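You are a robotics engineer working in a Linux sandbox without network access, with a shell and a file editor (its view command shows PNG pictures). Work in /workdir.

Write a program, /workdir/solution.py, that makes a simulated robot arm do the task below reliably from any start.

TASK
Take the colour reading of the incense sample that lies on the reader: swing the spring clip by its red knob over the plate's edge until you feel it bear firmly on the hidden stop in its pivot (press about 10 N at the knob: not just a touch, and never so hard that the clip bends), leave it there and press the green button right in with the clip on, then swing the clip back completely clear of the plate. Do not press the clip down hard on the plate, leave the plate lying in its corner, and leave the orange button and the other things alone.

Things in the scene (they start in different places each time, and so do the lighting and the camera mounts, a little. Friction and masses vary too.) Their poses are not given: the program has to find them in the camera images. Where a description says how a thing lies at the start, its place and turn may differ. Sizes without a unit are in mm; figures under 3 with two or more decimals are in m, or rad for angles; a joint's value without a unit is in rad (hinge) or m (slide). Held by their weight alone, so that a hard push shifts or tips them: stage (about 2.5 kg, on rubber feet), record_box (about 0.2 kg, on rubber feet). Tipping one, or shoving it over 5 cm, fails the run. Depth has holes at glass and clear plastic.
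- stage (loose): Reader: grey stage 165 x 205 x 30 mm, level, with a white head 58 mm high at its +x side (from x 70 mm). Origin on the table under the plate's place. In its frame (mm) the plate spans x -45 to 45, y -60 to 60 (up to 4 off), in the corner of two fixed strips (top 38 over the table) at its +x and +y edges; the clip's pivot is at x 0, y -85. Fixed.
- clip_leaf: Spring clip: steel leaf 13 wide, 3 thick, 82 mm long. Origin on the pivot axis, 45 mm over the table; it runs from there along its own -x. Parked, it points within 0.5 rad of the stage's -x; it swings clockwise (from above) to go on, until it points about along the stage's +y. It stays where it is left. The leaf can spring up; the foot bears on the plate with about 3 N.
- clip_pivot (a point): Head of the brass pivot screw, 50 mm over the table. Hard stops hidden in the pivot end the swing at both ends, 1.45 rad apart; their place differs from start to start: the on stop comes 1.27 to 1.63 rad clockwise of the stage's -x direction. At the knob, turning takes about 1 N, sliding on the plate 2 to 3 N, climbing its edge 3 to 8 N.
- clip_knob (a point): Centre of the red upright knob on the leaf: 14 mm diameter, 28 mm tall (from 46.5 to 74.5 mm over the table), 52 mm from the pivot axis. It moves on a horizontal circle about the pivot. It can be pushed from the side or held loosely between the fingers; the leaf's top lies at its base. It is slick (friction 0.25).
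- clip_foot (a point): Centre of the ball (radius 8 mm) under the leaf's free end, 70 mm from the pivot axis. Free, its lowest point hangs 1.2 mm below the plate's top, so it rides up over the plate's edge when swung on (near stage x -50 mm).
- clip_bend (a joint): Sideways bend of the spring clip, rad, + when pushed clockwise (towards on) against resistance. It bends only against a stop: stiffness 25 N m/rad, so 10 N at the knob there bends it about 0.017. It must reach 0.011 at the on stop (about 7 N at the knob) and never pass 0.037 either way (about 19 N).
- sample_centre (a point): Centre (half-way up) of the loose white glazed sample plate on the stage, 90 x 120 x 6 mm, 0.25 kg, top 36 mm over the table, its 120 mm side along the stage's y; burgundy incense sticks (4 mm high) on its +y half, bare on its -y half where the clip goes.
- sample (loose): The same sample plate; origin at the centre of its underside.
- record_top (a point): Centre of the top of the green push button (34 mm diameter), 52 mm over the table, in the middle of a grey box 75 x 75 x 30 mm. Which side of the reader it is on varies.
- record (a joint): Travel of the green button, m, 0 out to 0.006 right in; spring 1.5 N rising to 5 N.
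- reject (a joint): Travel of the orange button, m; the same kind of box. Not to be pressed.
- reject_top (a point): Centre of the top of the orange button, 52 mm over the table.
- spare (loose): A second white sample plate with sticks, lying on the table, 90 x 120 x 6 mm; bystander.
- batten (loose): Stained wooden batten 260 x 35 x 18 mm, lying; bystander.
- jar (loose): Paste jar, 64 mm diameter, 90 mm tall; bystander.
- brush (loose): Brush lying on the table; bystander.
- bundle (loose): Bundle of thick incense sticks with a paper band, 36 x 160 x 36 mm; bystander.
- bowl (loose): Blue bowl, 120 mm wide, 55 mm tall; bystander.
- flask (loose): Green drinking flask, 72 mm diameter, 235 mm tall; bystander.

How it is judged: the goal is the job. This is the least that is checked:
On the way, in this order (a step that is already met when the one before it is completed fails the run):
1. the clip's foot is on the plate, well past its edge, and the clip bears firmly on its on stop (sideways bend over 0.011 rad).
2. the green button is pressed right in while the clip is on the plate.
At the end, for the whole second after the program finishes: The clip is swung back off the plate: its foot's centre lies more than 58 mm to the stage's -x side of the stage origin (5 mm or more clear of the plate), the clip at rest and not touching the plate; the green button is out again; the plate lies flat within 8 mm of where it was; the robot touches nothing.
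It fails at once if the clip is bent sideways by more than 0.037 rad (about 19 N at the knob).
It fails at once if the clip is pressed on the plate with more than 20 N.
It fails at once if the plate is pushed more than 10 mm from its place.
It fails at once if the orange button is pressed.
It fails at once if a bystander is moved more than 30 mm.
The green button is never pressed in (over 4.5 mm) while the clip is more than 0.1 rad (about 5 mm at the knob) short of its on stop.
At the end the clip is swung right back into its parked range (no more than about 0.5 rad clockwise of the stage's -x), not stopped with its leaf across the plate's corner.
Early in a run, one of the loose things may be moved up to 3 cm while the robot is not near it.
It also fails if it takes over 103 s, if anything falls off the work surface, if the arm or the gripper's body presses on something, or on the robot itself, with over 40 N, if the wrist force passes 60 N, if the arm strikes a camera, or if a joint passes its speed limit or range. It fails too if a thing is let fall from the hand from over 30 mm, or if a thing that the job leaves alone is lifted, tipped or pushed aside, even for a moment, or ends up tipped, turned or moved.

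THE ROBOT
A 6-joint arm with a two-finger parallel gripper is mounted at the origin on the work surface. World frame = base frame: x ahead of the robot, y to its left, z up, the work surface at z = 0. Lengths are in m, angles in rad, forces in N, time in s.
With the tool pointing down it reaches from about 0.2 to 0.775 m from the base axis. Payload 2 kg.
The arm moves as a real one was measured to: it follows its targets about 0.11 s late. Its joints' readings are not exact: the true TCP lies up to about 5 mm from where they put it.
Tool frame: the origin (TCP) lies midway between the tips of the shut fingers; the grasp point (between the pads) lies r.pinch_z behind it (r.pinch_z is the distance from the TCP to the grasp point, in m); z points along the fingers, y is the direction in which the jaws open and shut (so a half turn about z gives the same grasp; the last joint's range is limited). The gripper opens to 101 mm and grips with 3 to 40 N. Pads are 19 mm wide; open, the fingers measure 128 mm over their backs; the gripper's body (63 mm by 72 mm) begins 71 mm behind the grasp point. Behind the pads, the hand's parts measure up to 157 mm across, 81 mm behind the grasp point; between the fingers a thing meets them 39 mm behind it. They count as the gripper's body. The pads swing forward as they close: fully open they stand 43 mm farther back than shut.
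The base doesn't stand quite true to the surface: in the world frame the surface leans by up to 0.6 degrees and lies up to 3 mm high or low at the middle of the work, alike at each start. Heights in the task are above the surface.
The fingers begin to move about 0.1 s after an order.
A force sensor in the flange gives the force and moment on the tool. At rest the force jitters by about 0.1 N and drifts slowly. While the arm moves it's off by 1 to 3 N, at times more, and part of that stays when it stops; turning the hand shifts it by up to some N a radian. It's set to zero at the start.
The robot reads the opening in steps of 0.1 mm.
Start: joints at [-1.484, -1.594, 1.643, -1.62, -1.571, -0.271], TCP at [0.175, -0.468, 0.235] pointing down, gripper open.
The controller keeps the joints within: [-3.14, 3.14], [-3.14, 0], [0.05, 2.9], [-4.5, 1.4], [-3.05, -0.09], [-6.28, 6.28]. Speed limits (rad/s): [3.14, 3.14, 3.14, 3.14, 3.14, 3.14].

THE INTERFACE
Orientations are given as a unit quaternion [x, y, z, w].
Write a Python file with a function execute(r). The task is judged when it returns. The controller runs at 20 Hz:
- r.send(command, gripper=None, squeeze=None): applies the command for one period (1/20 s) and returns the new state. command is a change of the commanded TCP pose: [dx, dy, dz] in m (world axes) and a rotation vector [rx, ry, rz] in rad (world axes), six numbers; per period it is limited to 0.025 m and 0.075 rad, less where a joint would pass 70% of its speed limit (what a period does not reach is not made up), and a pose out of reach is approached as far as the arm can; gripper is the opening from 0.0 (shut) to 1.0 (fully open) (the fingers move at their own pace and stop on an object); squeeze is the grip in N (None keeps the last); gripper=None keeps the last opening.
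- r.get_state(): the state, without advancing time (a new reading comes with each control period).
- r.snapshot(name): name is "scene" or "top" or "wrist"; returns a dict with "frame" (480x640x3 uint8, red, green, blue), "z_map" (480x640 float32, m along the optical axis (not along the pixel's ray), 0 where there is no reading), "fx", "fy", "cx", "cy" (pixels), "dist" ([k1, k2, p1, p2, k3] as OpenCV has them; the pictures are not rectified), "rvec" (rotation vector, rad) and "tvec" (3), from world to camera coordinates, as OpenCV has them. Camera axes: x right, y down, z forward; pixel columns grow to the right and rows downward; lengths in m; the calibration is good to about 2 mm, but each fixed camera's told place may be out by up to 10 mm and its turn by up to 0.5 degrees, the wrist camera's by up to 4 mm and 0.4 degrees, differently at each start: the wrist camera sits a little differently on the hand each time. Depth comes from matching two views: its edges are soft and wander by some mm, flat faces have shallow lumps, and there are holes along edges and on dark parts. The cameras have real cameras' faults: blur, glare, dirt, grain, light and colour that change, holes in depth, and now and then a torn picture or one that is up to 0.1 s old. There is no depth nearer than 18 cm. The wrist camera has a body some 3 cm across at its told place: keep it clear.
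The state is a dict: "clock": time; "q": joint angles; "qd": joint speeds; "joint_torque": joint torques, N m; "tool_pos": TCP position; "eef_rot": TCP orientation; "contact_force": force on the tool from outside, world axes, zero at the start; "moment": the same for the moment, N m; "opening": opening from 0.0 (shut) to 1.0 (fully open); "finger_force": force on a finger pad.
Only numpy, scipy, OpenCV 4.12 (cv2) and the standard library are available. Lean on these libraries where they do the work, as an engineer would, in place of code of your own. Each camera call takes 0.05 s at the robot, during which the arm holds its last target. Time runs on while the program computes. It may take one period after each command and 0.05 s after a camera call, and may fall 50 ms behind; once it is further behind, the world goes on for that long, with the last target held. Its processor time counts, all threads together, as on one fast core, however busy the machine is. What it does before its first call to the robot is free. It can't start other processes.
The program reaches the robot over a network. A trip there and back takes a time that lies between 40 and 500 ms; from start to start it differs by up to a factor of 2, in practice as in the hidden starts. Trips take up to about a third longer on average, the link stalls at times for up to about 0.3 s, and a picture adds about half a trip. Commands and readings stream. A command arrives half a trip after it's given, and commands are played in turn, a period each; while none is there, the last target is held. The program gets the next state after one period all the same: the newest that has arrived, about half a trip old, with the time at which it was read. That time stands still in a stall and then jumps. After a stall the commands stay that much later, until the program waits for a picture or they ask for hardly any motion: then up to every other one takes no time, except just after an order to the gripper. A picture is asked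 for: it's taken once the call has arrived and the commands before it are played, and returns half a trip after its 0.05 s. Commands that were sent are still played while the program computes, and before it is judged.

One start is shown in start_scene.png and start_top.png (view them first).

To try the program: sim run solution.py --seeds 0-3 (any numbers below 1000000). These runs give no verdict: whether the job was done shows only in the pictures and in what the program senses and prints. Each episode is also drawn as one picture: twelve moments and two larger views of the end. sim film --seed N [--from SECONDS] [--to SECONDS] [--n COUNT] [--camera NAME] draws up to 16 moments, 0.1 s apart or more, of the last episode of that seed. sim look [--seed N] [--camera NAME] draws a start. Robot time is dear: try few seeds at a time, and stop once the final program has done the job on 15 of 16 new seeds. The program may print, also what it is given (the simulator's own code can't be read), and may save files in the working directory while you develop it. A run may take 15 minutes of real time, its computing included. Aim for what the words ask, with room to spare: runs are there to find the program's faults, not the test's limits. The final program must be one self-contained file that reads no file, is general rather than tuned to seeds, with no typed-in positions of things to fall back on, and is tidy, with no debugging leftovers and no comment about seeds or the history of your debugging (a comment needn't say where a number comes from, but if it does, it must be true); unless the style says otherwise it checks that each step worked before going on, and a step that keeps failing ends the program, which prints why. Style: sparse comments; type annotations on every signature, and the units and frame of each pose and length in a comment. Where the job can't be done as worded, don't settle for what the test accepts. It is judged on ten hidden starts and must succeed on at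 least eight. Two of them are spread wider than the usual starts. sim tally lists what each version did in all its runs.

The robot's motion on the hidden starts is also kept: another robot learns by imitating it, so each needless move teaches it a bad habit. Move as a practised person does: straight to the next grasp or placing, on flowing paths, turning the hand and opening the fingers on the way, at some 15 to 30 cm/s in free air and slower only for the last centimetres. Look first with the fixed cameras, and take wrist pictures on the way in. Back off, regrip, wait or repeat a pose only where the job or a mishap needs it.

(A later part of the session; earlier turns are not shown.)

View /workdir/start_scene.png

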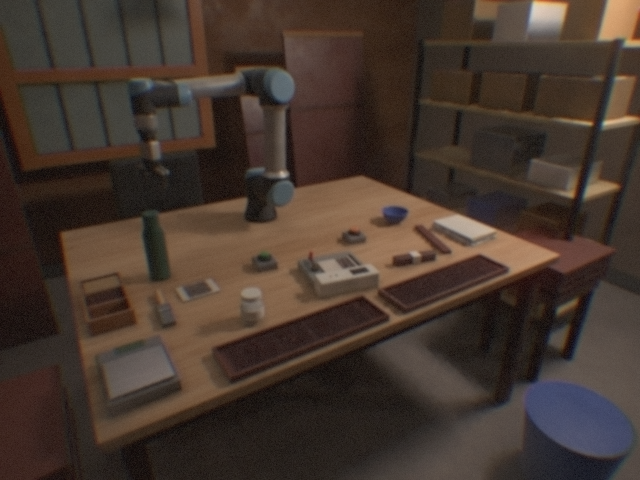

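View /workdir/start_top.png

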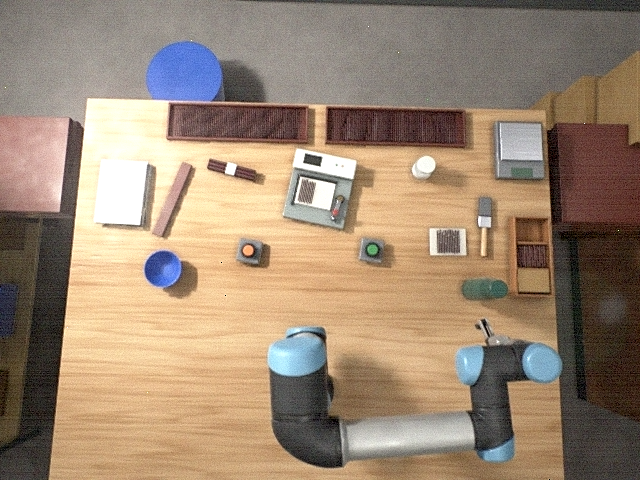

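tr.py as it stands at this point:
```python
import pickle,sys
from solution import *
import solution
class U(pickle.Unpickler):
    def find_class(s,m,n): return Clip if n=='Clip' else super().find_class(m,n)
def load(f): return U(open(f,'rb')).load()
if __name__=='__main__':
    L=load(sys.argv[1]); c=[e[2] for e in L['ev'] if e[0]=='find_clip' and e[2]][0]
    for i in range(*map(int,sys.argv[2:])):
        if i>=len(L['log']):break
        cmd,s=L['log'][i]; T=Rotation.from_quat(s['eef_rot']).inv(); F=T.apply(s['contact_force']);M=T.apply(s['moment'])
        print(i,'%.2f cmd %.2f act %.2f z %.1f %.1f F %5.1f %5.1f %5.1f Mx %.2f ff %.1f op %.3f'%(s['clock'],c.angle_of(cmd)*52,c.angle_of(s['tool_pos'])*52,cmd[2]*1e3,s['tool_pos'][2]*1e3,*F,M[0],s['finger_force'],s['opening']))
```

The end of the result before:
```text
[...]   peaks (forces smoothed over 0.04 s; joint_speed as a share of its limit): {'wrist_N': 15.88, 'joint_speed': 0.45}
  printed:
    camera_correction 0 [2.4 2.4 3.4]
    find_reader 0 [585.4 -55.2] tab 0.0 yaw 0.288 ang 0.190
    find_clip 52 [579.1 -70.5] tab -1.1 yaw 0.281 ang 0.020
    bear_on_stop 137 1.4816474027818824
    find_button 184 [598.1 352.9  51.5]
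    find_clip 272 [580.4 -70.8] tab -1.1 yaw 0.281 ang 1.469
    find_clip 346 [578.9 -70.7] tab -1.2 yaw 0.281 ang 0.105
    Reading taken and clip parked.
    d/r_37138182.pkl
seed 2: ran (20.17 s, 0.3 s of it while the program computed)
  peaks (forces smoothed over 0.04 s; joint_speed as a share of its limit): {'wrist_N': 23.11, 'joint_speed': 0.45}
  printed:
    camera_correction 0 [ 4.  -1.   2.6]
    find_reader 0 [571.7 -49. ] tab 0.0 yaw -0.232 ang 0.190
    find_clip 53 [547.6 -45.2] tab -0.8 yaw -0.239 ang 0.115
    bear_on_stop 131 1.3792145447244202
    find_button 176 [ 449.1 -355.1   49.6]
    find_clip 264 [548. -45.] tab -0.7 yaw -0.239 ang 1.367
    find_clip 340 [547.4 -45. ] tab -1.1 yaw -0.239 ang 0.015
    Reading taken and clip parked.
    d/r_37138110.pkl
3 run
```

```bash
cd /workdir; sed -i "s/_L\['shots'\]\[0\]\[2\]/[x for x in _L['shots'] if x[0]=='top'][0][2]/" wrap.txt; python3 tr.py d/r_37138164.pkl 90 212; python3 tr.py d/r_37138182.pkl 196 232;python3 tr.py d/r_37138110.pkl 188 228
```

```bash
cd /workdir; cp $(ls -t pics/film_*_2.png | head -1) m.png
```

View /workdir/m.png

```text
90 5.42 cmd 60.02 act 47.34 z 54.4 54.4 F  -1.3   3.5   1.6 Mx -0.53 ff 0.7 op 0.238
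91 5.47 cmd 62.29 act 51.16 z 54.4 54.4 F  -0.0   4.3  -1.3 Mx -1.11 ff 1.6 op 0.238
92 5.52 cmd 64.18 act 53.80 z 54.4 54.4 F   1.4   4.9  -2.4 Mx -1.07 ff 1.6 op 0.238
93 5.57 cmd 65.69 act 56.81 z 54.4 54.4 F   1.6   3.5  -1.1 Mx -0.87 ff 1.3 op 0.238
94 5.62 cmd 66.84 act 59.87 z 54.4 54.4 F   0.7   2.1   0.4 Mx -0.78 ff 1.2 op 0.238
95 5.67 cmd 67.64 act 61.73 z 54.4 54.3 F   1.7  -0.1  -1.1 Mx -0.69 ff 1.2 op 0.238
96 5.72 cmd 67.90 act 63.65 z 54.4 54.3 F   2.6   0.3  -0.5 Mx -0.67 ff 1.1 op 0.238
97 5.78 cmd 68.70 act 65.39 z 54.4 54.4 F   1.8   1.1  -0.2 Mx -0.67 ff 1.1 op 0.238
98 5.83 cmd 69.50 act 66.50 z 54.4 54.4 F   1.7   0.6  -0.2 Mx -0.63 ff 1.1 op 0.238
99 5.87 cmd 70.30 act 67.15 z 54.4 54.3 F   1.7  -0.1  -0.5 Mx -0.60 ff 1.0 op 0.238
100 5.92 cmd 71.10 act 67.77 z 54.4 54.3 F   2.7   0.0  -0.5 Mx -0.63 ff 1.0 op 0.238
101 5.97 cmd 71.90 act 68.51 z 54.4 54.3 F   2.2  -0.3  -1.1 Mx -0.62 ff 1.0 op 0.238
102 6.02 cmd 72.70 act 69.29 z 54.4 54.3 F   1.0   0.4   0.0 Mx -0.63 ff 1.0 op 0.238
103 6.07 cmd 73.12 act 70.08 z 54.4 54.3 F   0.9  -0.2  -0.1 Mx -0.61 ff 1.0 op 0.238
104 6.12 cmd 73.74 act 70.86 z 54.4 54.3 F   1.3   0.1   0.6 Mx -0.62 ff 1.0 op 0.238
105 6.16 cmd 74.52 act 71.54 z 54.4 54.3 F   1.4   0.1  -0.1 Mx -0.60 ff 1.0 op 0.238
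106 6.22 cmd 75.20 act 72.32 z 54.4 54.3 F   3.2  -0.8  -0.2 Mx -0.56 ff 1.0 op 0.238
107 6.26 cmd 75.99 act 72.82 z 54.4 54.3 F   2.4  -0.0   0.4 Mx -0.59 ff 1.0 op 0.238
108 6.33 cmd 76.49 act 73.69 z 54.4 54.3 F   1.8  -0.1  -0.7 Mx -0.58 ff 1.0 op 0.238
109 6.37 cmd 77.29 act 74.28 z 54.4 54.3 F   2.1  -0.9   0.0 Mx -0.56 ff 1.0 op 0.238
110 6.42 cmd 77.95 act 75.13 z 54.4 54.3 F   2.1   0.0   0.2 Mx -0.58 ff 1.0 op 0.238
111 6.47 cmd 78.75 act 75.67 z 54.4 54.3 F   2.1  -0.1  -0.3 Mx -0.58 ff 1.0 op 0.238
112 6.52 cmd 79.34 act 76.34 z 54.4 54.3 F   2.6  -0.3   0.3 Mx -0.56 ff 1.0 op 0.238
113 6.58 cmd 80.01 act 77.16 z 54.4 54.3 F   1.9  -0.6   0.1 Mx -0.56 ff 1.0 op 0.238
114 6.62 cmd 80.81 act 77.89 z 54.4 54.3 F   1.9  -0.7  -0.4 Mx -0.56 ff 1.0 op 0.238
115 6.67 cmd 81.56 act 78.56 z 54.4 54.3 F   1.5  -1.2  -0.3 Mx -0.57 ff 1.0 op 0.238
116 6.71 cmd 82.24 act 79.00 z 54.4 54.3 F   1.2  -2.2  -0.1 Mx -0.53 ff 1.0 op 0.238
117 6.77 cmd 82.68 act 79.83 z 54.4 54.3 F   2.5  -1.1   0.7 Mx -0.58 ff 1.0 op 0.238
118 6.82 cmd 83.48 act 80.57 z 54.4 54.3 F   2.2  -1.4   0.6 Mx -0.56 ff 1.0 op 0.238
119 6.87 cmd 84.24 act 81.29 z 54.4 54.3 F   1.3  -1.4  -0.3 Mx -0.55 ff 1.0 op 0.238
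120 6.92 cmd 84.96 act 81.91 z 54.4 54.3 F   1.9  -1.1  -0.9 Mx -0.54 ff 1.0 op 0.238
121 6.97 cmd 85.59 act 82.67 z 54.4 54.3 F   1.9  -1.7  -0.5 Mx -0.55 ff 1.0 op 0.238
122 7.02 cmd 86.33 act 83.20 z 54.4 54.3 F   2.7  -0.3  -0.5 Mx -1.11 ff 1.9 op 0.238
123 7.07 cmd 86.41 act 83.77 z 54.4 54.2 F   2.8   1.8  -2.5 Mx -1.72 ff 2.8 op 0.238
124 7.11 cmd 86.48 act 84.23 z 54.4 54.2 F   2.2   3.3  -3.5 Mx -2.17 ff 3.5 op 0.239
125 7.17 cmd 86.56 act 84.85 z 54.4 54.2 F   2.2   3.9  -5.3 Mx -2.70 ff 4.4 op 0.239
126 7.22 cmd 86.63 act 85.18 z 54.4 54.1 F   2.7   5.3  -4.6 Mx -3.10 ff 5.0 op 0.239
127 7.27 cmd 86.71 act 85.37 z 54.4 54.1 F   3.0   5.4  -4.5 Mx -3.17 ff 5.1 op 0.239
128 7.31 cmd 85.85 act 85.42 z 54.5 54.1 F   3.7   5.1  -4.7 Mx -3.33 ff 5.3 op 0.239
129 7.38 cmd 84.12 act 85.54 z 54.9 54.1 F   3.8   5.1  -4.9 Mx -3.36 ff 5.3 op 0.239
130 7.42 cmd 81.51 act 85.56 z 56.2 54.1 F   4.0   5.6  -4.7 Mx -3.35 ff 5.4 op 0.239
131 7.47 cmd 78.12 act 85.31 z 60.5 54.1 F   3.5   2.6  -2.3 Mx -2.51 ff 4.1 op 0.239
132 7.52 cmd 77.00 act 84.51 z 69.2 54.3 F   2.7  -0.8   1.5 Mx -1.39 ff 2.5 op 0.239
133 7.57 cmd 77.00 act 82.84 z 79.7 55.0 F   0.5  -4.3   2.2 Mx -0.17 ff 0.6 op 0.238
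134 7.61 cmd 77.00 act 81.19 z 91.9 56.9 F   1.0  -4.7   2.0 Mx 0.19 ff 0.0 op 0.238
135 7.67 cmd 77.00 act 78.54 z 105.9 62.5 F   0.5  -3.2   2.9 Mx 0.05 ff 0.0 op 0.238
136 7.72 cmd 77.20 act 77.43 z 119.5 70.4 F   0.5  -4.1   2.2 Mx 0.08 ff 0.0 op 0.238
137 7.76 cmd 78.17 act 77.13 z 129.0 78.7 F   0.4  -3.8   0.5 Mx 0.13 ff 0.0 op 0.238
138 7.82 cmd 80.62 act 77.09 z 133.0 92.6 F   0.3  -4.5   1.3 Mx 0.12 ff 0.0 op 0.238
139 7.87 cmd 88.81 act 77.35 z 133.8 105.7 F  -1.4  -4.4  -0.7 Mx 0.10 ff 0.0 op 0.188
140 7.92 cmd -143.08 act 78.09 z 133.5 117.6 F  -3.6  -3.3  -2.0 Mx 0.11 ff 0.0 op 0.125
141 7.97 cmd -101.34 act 79.58 z 133.3 126.2 F  -0.5  -4.2  -2.0 Mx 0.13 ff 0.0 op 0.062
142 8.02 cmd -96.14 act 82.49 z 133.1 130.9 F   1.1  -4.2  -0.7 Mx 0.14 ff 0.0 op 0.006
143 8.06 cmd -94.20 act 89.03 z 132.8 132.6 F   0.0  -4.4   0.4 Mx 0.14 ff 0.0 op 0.000
144 8.12 cmd -93.18 act -147.01 z 132.6 133.3 F   0.8  -3.5  -0.6 Mx 0.12 ff 0.0 op -0.000
145 8.17 cmd -92.56 act -102.71 z 132.4 133.2 F   1.3  -2.7  -0.4 Mx 0.12 ff 0.0 op -0.000
146 8.21 cmd -92.14 act -97.39 z 132.1 133.1 F   0.4  -2.0  -1.0 Mx 0.11 ff 0.0 op -0.000
147 8.27 cmd -91.84 act -94.60 z 131.9 132.9 F   0.6  -4.8   0.5 Mx 0.12 ff 0.0 op -0.000
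148 8.32 cmd -91.61 act -93.48 z 131.7 132.6 F   1.6  -4.6  -0.1 Mx 0.14 ff 0.0 op -0.000
149 8.38 cmd -91.43 act -92.70 z 131.4 132.4 F   2.4  -3.8   0.3 Mx 0.12 ff 0.0 op -0.000
150 8.43 cmd -91.28 act -92.27 z 131.2 132.1 F   1.5  -4.9  -0.7 Mx 0.15 ff 0.0 op -0.000
151 8.47 cmd -91.17 act -92.00 z 131.0 131.9 F   1.6  -4.1   0.6 Mx 0.17 ff 0.0 op -0.000
152 8.52 cmd -91.08 act -91.75 z 130.8 131.7 F   0.9  -3.4   0.0 Mx 0.14 ff 0.0 op -0.000
153 8.57 cmd -91.01 act -91.56 z 130.6 131.5 F   1.4  -6.1   1.4 Mx 0.17 ff 0.0 op -0.000
154 8.62 cmd -90.96 act -91.39 z 130.4 131.3 F   3.1  -5.5   1.1 Mx 0.16 ff 0.0 op -0.000
155 8.67 cmd -90.92 act -91.25 z 130.3 131.0 F   2.2  -5.0   1.9 Mx 0.15 ff 0.0 op -0.000
156 8.72 cmd -90.89 act -91.15 z 130.2 130.8 F   2.0  -5.9  -1.1 Mx 0.19 ff 0.0 op -0.000
157 8.77 cmd -90.87 act -91.07 z 130.1 130.6 F   1.4  -6.6   0.6 Mx 0.17 ff 0.0 op -0.000
158 8.82 cmd -90.85 act -90.99 z 130.1 130.4 F   0.7  -4.3   1.5 Mx 0.15 ff 0.0 op -0.000
159 8.87 cmd -90.84 act -90.94 z 130.0 130.3 F   1.6  -4.4   1.4 Mx 0.17 ff 0.0 op -0.000
160 8.92 cmd -90.84 act -90.90 z 130.0 130.2 F   1.9  -4.7  -0.7 Mx 0.18 ff 0.0 op -0.000
161 8.97 cmd -90.84 act -90.87 z 130.0 130.1 F   3.1  -4.9  -0.6 Mx 0.17 ff 0.0 op -0.000
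162 9.01 cmd -90.84 act -90.86 z 130.0 130.1 F   2.0  -4.7  -0.4 Mx 0.15 ff 0.0 op -0.000
163 9.07 cmd -90.84 act -90.84 z 130.0 130.0 F   2.4  -4.5   0.2 Mx 0.16 ff 0.0 op -0.000
164 9.31 cmd -90.80 act -90.84 z 129.2 130.0 F   1.1  -5.1  -0.4 Mx 0.16 ff 0.0 op -0.000
165 9.37 cmd -90.73 act -90.83 z 127.5 130.0 F   0.8  -5.3  -0.2 Mx 0.18 ff 0.0 op -0.000
166 9.40 cmd -90.62 act -90.84 z 125.1 130.0 F   0.8  -5.1  -0.5 Mx 0.16 ff 0.0 op -0.000
167 9.45 cmd -90.48 act -90.83 z 121.8 129.7 F   0.8  -4.9  -0.6 Mx 0.16 ff 0.0 op -0.000
168 9.45 cmd -90.32 act -90.83 z 117.6 129.7 F   0.8  -4.9  -0.6 Mx 0.16 ff 0.0 op -0.000
169 9.57 cmd -90.13 act -90.69 z 112.5 126.3 F   1.1  -5.1  -0.5 Mx 0.16 ff 0.0 op -0.000
170 9.61 cmd -89.94 act -90.60 z 106.4 124.3 F   1.5  -6.0  -1.0 Mx 0.16 ff 0.0 op -0.000
171 9.66 cmd -89.74 act -90.49 z 99.4 121.5 F   2.0  -5.8  -1.1 Mx 0.17 ff 0.0 op -0.000
172 9.71 cmd -89.57 act -90.36 z 92.3 117.8 F   1.3  -4.8   0.2 Mx 0.16 ff 0.0 op -0.000
173 9.76 cmd -89.43 act -90.19 z 85.1 112.8 F   1.0  -5.6  -0.6 Mx 0.16 ff 0.0 op -0.000
174 9.81 cmd -89.32 act -90.01 z 78.3 107.0 F   1.4  -5.5  -0.9 Mx 0.20 ff 0.0 op -0.000
175 9.86 cmd -89.24 act -89.82 z 72.3 100.5 F   1.5  -4.1  -0.4 Mx 0.14 ff 0.0 op -0.000
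176 9.92 cmd -89.19 act -89.62 z 67.1 92.4 F   0.8  -5.0  -0.1 Mx 0.18 ff 0.0 op -0.000
177 9.95 cmd -89.16 act -89.51 z 62.7 87.7 F   1.2  -4.7   0.6 Mx 0.17 ff 0.0 op -0.000
178 10.01 cmd -89.14 act -89.36 z 59.2 79.9 F   0.7  -3.6   1.8 Mx 0.12 ff 0.0 op -0.000
179 10.06 cmd -89.13 act -89.27 z 56.4 73.8 F  -0.4  -5.5  -0.1 Mx 0.19 ff 0.0 op -0.000
180 10.10 cmd -89.13 act -89.21 z 54.5 69.3 F   0.7  -5.9  -0.8 Mx 0.18 ff 0.0 op -0.000
181 10.17 cmd -89.13 act -89.16 z 53.3 63.3 F   0.4  -4.8   1.0 Mx 0.18 ff 0.0 op -0.000
182 10.20 cmd -89.13 act -89.14 z 52.6 60.9 F   1.2  -4.3   1.1 Mx 0.14 ff 0.0 op -0.000
183 10.26 cmd -89.13 act -89.12 z 52.3 57.4 F   1.6  -4.4   0.6 Mx 0.18 ff 0.0 op -0.000
184 10.31 cmd -89.13 act -89.12 z 51.5 55.3 F   1.8  -5.4  -0.0 Mx 0.18 ff 0.0 op -0.000
185 10.36 cmd -89.13 act -89.11 z 50.7 53.8 F   1.9  -5.2  -0.4 Mx 0.17 ff 0.0 op -0.000
186 10.41 cmd -89.13 act -89.12 z 49.9 53.0 F   0.8  -4.5  -0.3 Mx 0.15 ff 0.0 op -0.000
187 10.46 cmd -89.13 act -89.13 z 49.1 52.3 F   0.5  -5.1   0.2 Mx 0.16 ff 0.0 op -0.000
188 10.51 cmd -89.13 act -89.13 z 48.3 51.6 F   0.7  -4.9  -0.3 Mx 0.15 ff 0.0 op -0.000
189 10.56 cmd -89.13 act -89.13 z 47.5 50.9 F   0.4  -4.3  -2.0 Mx -0.03 ff 0.8 op 0.000
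190 10.60 cmd -89.13 act -89.14 z 47.3 50.3 F   0.5  -4.8  -2.6 Mx -0.05 ff 1.0 op 0.000
191 10.66 cmd -89.13 act -89.14 z 47.2 49.4 F   1.0  -5.3  -3.1 Mx -0.10 ff 1.3 op 0.000
192 10.72 cmd -89.13 act -89.14 z 47.1 48.5 F   0.7  -4.3  -4.3 Mx -0.16 ff 1.5 op 0.000
193 10.76 cmd -89.13 act -89.14 z 46.8 48.0 F   0.9  -3.6  -4.1 Mx -0.19 ff 1.7 op 0.000
194 10.80 cmd -89.13 act -89.14 z 46.3 47.7 F   0.6  -3.7  -4.0 Mx -0.21 ff 1.7 op 0.000
195 10.86 cmd -89.13 act -89.14 z 45.9 47.4 F   0.2  -3.6  -4.5 Mx -0.26 ff 1.8 op 0.000
196 10.91 cmd -89.13 act -89.14 z 45.8 47.3 F  -0.0  -3.9  -4.4 Mx -0.33 ff 1.9 op 0.000
197 10.97 cmd -89.13 act -89.14 z 45.6 46.9 F  -0.2  -3.6  -4.2 Mx -0.33 ff 2.0 op 0.000
198 11.02 cmd -89.13 act -89.14 z 45.2 46.5 F   0.1  -3.9  -4.0 Mx -0.33 ff 2.1 op 0.000
199 11.06 cmd -89.13 act -89.14 z 44.8 46.3 F   0.2  -3.9  -4.3 Mx -0.35 ff 2.1 op 0.000
200 11.11 cmd -89.13 act -89.14 z 44.6 46.1 F   0.4  -3.2  -4.1 Mx -0.39 ff 2.2 op 0.000
201 11.16 cmd -89.13 act -89.14 z 44.4 45.8 F   0.1  -2.7  -4.2 Mx -0.44 ff 2.3 op 0.000
202 11.21 cmd -89.13 act -89.14 z 44.1 45.5 F  -0.1  -2.9  -4.1 Mx -0.44 ff 2.4 op 0.000
203 11.25 cmd -89.13 act -89.14 z 43.8 45.3 F  -0.1  -2.1  -7.7 Mx -0.74 ff 4.2 op 0.000
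204 11.30 cmd -89.13 act -89.16 z 43.7 45.2 F  -0.8  -0.4 -11.2 Mx -1.24 ff 5.8 op 0.000
205 11.36 cmd -89.13 act -89.17 z 43.6 45.1 F  -1.7   1.1 -14.5 Mx -1.69 ff 7.5 op 0.001
206 11.40 cmd -89.13 act -89.17 z 45.4 45.0 F  -2.2   2.1 -17.7 Mx -2.07 ff 9.0 op 0.001
207 11.46 cmd -89.13 act -89.19 z 48.9 44.9 F  -2.9   2.6 -20.2 Mx -2.42 ff 10.4 op 0.001
208 11.52 cmd -89.13 act -89.19 z 54.1 44.9 F  -2.9   3.0 -19.7 Mx -2.42 ff 10.3 op 0.001
209 11.57 cmd -89.13 act -89.16 z 61.1 45.4 F  -0.6  -1.8  -4.9 Mx -0.82 ff 2.9 op 0.001
210 11.61 cmd -89.13 act -89.13 z 69.9 46.4 F   1.0  -3.4  -3.1 Mx -0.15 ff 2.1 op 0.000
211 11.66 cmd -89.13 act -89.12 z 80.4 49.5 F   1.5  -5.3  -1.7 Mx 0.09 ff 1.1 op 0.000
196 10.88 cmd 98.50 act 97.99 z 72.7 99.0 F   0.4   0.0   0.2 Mx -0.01 ff 0.0 op -0.000
197 10.94 cmd 98.55 act 98.18 z 67.8 91.4 F  -1.1  -0.5  -1.2 Mx -0.01 ff 0.0 op -0.000
198 10.98 cmd 98.58 act 98.29 z 63.7 86.0 F   0.4  -0.0  -1.0 Mx -0.03 ff 0.0 op -0.000
199 11.03 cmd 98.60 act 98.39 z 60.4 79.8 F   0.1   0.7  -0.5 Mx 0.00 ff 0.0 op -0.000
200 11.08 cmd 98.60 act 98.46 z 57.9 74.4 F  -0.3   1.5  -1.3 Mx -0.02 ff 0.0 op -0.000
201 11.13 cmd 98.61 act 98.52 z 56.2 69.7 F  -0.1   0.2   0.6 Mx -0.01 ff 0.0 op -0.000
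202 11.18 cmd 98.61 act 98.56 z 55.2 65.4 F  -0.5   0.2  -0.7 Mx -0.02 ff 0.0 op -0.000
203 11.23 cmd 98.61 act 98.58 z 54.7 61.9 F  -0.0   0.6  -0.1 Mx -0.01 ff 0.0 op -0.000
204 11.28 cmd 98.61 act 98.58 z 54.5 59.5 F  -0.3   0.1   0.2 Mx -0.02 ff 0.0 op -0.000
205 11.32 cmd 98.61 act 98.59 z 53.7 57.7 F  -1.2  -0.6  -0.3 Mx -0.01 ff 0.0 op -0.000
206 11.38 cmd 98.61 act 98.60 z 52.9 55.8 F  -0.3  -0.8  -0.5 Mx -0.02 ff 0.0 op -0.000
207 11.43 cmd 98.61 act 98.60 z 52.1 55.0 F   0.1   0.3   0.0 Mx -0.02 ff 0.0 op -0.000
208 11.48 cmd 98.61 act 98.60 z 51.3 54.5 F   0.3  -0.3  -0.6 Mx -0.01 ff 0.0 op -0.000
209 11.53 cmd 98.61 act 98.61 z 50.5 53.9 F   0.8  -0.3  -0.5 Mx -0.01 ff 0.0 op -0.000
210 11.57 cmd 98.61 act 98.61 z 49.7 53.4 F   0.1  -0.0  -1.2 Mx -0.08 ff 0.7 op 0.000
211 11.64 cmd 98.61 act 98.61 z 49.2 52.3 F   0.4   0.7  -2.2 Mx -0.26 ff 1.0 op 0.000
212 11.69 cmd 98.61 act 98.61 z 49.1 51.6 F   0.3   1.4  -2.0 Mx -0.33 ff 1.2 op 0.000
213 11.73 cmd 98.61 act 98.62 z 49.0 51.0 F   0.4   1.0  -2.3 Mx -0.37 ff 1.4 op 0.000
214 11.78 cmd 98.61 act 98.62 z 48.9 50.3 F   0.1   1.2  -2.5 Mx -0.41 ff 1.6 op 0.000
215 11.83 cmd 98.61 act 98.62 z 48.2 49.8 F   0.5   1.7  -3.7 Mx -0.41 ff 1.7 op 0.000
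216 11.88 cmd 98.61 act 98.62 z 47.9 49.5 F   0.4   1.7  -3.5 Mx -0.46 ff 1.8 op 0.000
217 11.94 cmd 98.61 act 98.62 z 47.6 49.4 F   0.8   1.8  -3.9 Mx -0.54 ff 1.9 op 0.000
218 11.99 cmd 98.61 act 98.62 z 47.5 49.1 F   1.2   1.7  -4.0 Mx -0.58 ff 1.9 op 0.000
219 12.04 cmd 98.61 act 98.62 z 47.3 48.7 F   1.0   1.5  -4.3 Mx -0.57 ff 2.0 op 0.000
220 12.08 cmd 98.61 act 98.62 z 46.9 48.4 F   1.0   1.7  -4.3 Mx -0.59 ff 2.1 op 0.000
221 12.14 cmd 98.61 act 98.62 z 46.7 48.1 F   0.5   2.0  -4.6 Mx -0.61 ff 2.2 op 0.000
222 12.18 cmd 98.61 act 98.62 z 46.4 47.9 F   0.7   1.9  -4.7 Mx -0.63 ff 2.3 op 0.000
223 12.23 cmd 98.61 act 98.62 z 46.3 47.7 F   0.1   2.3  -5.1 Mx -0.68 ff 2.3 op 0.000
224 12.28 cmd 98.61 act 98.62 z 46.1 47.5 F   0.4   2.1  -5.2 Mx -0.69 ff 2.4 op 0.000
225 12.33 cmd 98.61 act 98.62 z 45.9 47.3 F   1.0   3.5  -9.4 Mx -1.15 ff 4.3 op 0.001
226 12.39 cmd 98.61 act 98.63 z 45.8 47.2 F   1.1   4.3 -11.2 Mx -1.46 ff 5.3 op 0.001
227 12.43 cmd 98.61 act 98.63 z 45.7 47.2 F   1.1   5.2 -12.7 Mx -1.63 ff 5.9 op 0.001
228 12.49 cmd 98.61 act 98.64 z 47.5 47.2 F   0.8   5.8 -14.8 Mx -1.89 ff 6.8 op 0.001
229 12.53 cmd 98.61 act 98.64 z 51.0 47.1 F   0.9   6.3 -15.5 Mx -2.04 ff 7.3 op 0.001
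230 12.58 cmd 98.61 act 98.64 z 56.2 47.1 F   0.8   6.4 -16.0 Mx -2.12 ff 7.6 op 0.001
231 12.64 cmd 98.61 act 98.63 z 63.2 47.4 F   0.2   3.5  -6.9 Mx -1.06 ff 2.9 op 0.001
188 10.67 cmd -78.07 act -78.00 z 67.0 96.8 F  -0.1  -0.5   0.2 Mx -0.02 ff 0.0 op -0.000
189 10.71 cmd -78.08 act -78.02 z 62.7 91.0 F  -0.3  -1.3  -0.0 Mx -0.02 ff 0.0 op -0.000
190 10.76 cmd -78.08 act -78.04 z 59.2 84.0 F   0.7   0.1   0.5 Mx -0.02 ff 0.0 op -0.000
191 10.82 cmd -78.08 act -78.05 z 56.6 76.5 F   2.0   0.8  -0.1 Mx 0.01 ff 0.0 op -0.000
192 10.87 cmd -78.09 act -78.06 z 54.7 70.9 F   1.0   0.6   0.4 Mx -0.00 ff 0.0 op -0.000
193 10.91 cmd -78.09 act -78.06 z 53.5 66.8 F   1.6   0.1  -0.4 Mx -0.02 ff 0.0 op -0.000
194 10.97 cmd -78.09 act -78.06 z 52.9 62.0 F   0.3   0.1  -0.2 Mx -0.03 ff 0.0 op -0.000
195 11.01 cmd -78.09 act -78.07 z 52.6 59.3 F   1.7   0.2  -0.4 Mx -0.00 ff 0.0 op -0.000
196 11.07 cmd -78.09 act -78.07 z 51.8 56.3 F   0.8   0.7  -0.3 Mx -0.02 ff 0.0 op -0.000
197 11.11 cmd -78.09 act -78.07 z 51.0 54.9 F   0.2   0.7  -0.9 Mx -0.02 ff 0.0 op -0.000
198 11.16 cmd -78.09 act -78.07 z 50.2 53.7 F   0.1  -0.0  -0.3 Mx -0.02 ff 0.0 op -0.000
199 11.21 cmd -78.09 act -78.08 z 49.4 53.0 F   0.9   0.2  -0.9 Mx -0.02 ff 0.0 op -0.000
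200 11.24 cmd -78.09 act -78.08 z 48.6 52.6 F   0.7   0.7  -1.0 Mx -0.02 ff 0.0 op -0.000
201 11.32 cmd -78.09 act -78.09 z 47.8 51.5 F   1.0   0.8  -1.1 Mx -0.01 ff 0.0 op -0.000
202 11.37 cmd -78.09 act -78.09 z 47.3 50.8 F   0.6   1.0  -2.1 Mx -0.10 ff 0.8 op 0.000
203 11.42 cmd -78.09 act -78.09 z 47.2 50.1 F   0.0   0.6  -2.9 Mx -0.16 ff 1.0 op 0.000
204 11.47 cmd -78.09 act -78.09 z 47.1 49.3 F   0.2   1.2  -2.8 Mx -0.19 ff 1.2 op 0.000
205 11.52 cmd -78.09 act -78.09 z 47.0 48.5 F   0.2   0.7  -2.6 Mx -0.21 ff 1.4 op 0.000
206 11.56 cmd -78.09 act -78.09 z 46.4 48.0 F  -0.1   1.2  -3.1 Mx -0.22 ff 1.6 op 0.000
207 11.61 cmd -78.09 act -78.09 z 46.0 47.6 F  -0.9   1.3  -3.1 Mx -0.24 ff 1.7 op 0.000
208 11.66 cmd -78.09 act -78.09 z 45.6 47.4 F  -0.7   1.2  -3.5 Mx -0.27 ff 1.8 op 0.000
209 11.71 cmd -78.09 act -78.09 z 45.4 47.3 F  -0.5   1.2  -3.8 Mx -0.31 ff 1.8 op 0.000
210 11.75 cmd -78.09 act -78.09 z 45.4 47.0 F  -0.8   0.7  -4.1 Mx -0.33 ff 1.9 op 0.000
211 11.81 cmd -78.09 act -78.09 z 45.1 46.5 F  -0.5   0.5  -4.8 Mx -0.34 ff 2.0 op 0.000
212 11.85 cmd -78.09 act -78.09 z 44.8 46.2 F  -0.6   0.6  -4.8 Mx -0.35 ff 2.1 op 0.000
213 11.91 cmd -78.09 act -78.09 z 44.5 45.9 F  -1.0   0.8  -4.9 Mx -0.36 ff 2.2 op 0.000
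214 11.96 cmd -78.09 act -78.09 z 44.1 45.7 F  -1.0   1.0  -5.4 Mx -0.38 ff 2.2 op 0.000
215 12.00 cmd -78.09 act -78.09 z 44.1 45.6 F  -0.9   0.8  -5.4 Mx -0.40 ff 2.3 op 0.000
216 12.07 cmd -78.09 act -78.09 z 43.9 45.2 F  -0.8   0.7  -5.1 Mx -0.41 ff 2.4 op 0.000
217 12.11 cmd -78.09 act -78.09 z 43.5 45.0 F  -2.4   1.7  -8.9 Mx -0.64 ff 4.5 op 0.000
218 12.17 cmd -78.09 act -78.10 z 43.5 44.9 F  -4.4   2.6 -12.7 Mx -1.01 ff 6.5 op 0.000
219 12.22 cmd -78.09 act -78.10 z 43.4 44.9 F  -4.6   3.0 -14.7 Mx -1.17 ff 7.2 op 0.000
220 12.27 cmd -78.09 act -78.11 z 45.1 44.8 F  -5.3   3.5 -16.6 Mx -1.32 ff 8.2 op 0.000
221 12.32 cmd -78.09 act -78.11 z 48.6 44.7 F  -6.6   4.5 -19.9 Mx -1.58 ff 9.9 op 0.000
222 12.37 cmd -78.09 act -78.12 z 53.9 44.7 F  -7.5   4.8 -21.6 Mx -1.76 ff 10.8 op 0.001
223 12.42 cmd -78.09 act -78.11 z 60.9 44.7 F  -6.6   4.3 -19.5 Mx -1.63 ff 9.8 op 0.001
224 12.46 cmd -78.09 act -78.10 z 69.6 45.1 F  -1.9   1.6  -6.4 Mx -0.73 ff 3.2 op 0.000
225 12.51 cmd -78.09 act -78.08 z 80.1 46.6 F   1.0  -0.1  -2.8 Mx -0.17 ff 1.9 op 0.000
226 12.56 cmd -78.09 act -78.08 z 92.4 49.9 F   1.0   0.2  -0.8 Mx 0.01 ff 1.0 op 0.000
227 12.61 cmd -78.07 act -78.06 z 106.0 54.9 F   1.9   0.5   1.7 Mx 0.00 ff 0.0 op -0.000
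```

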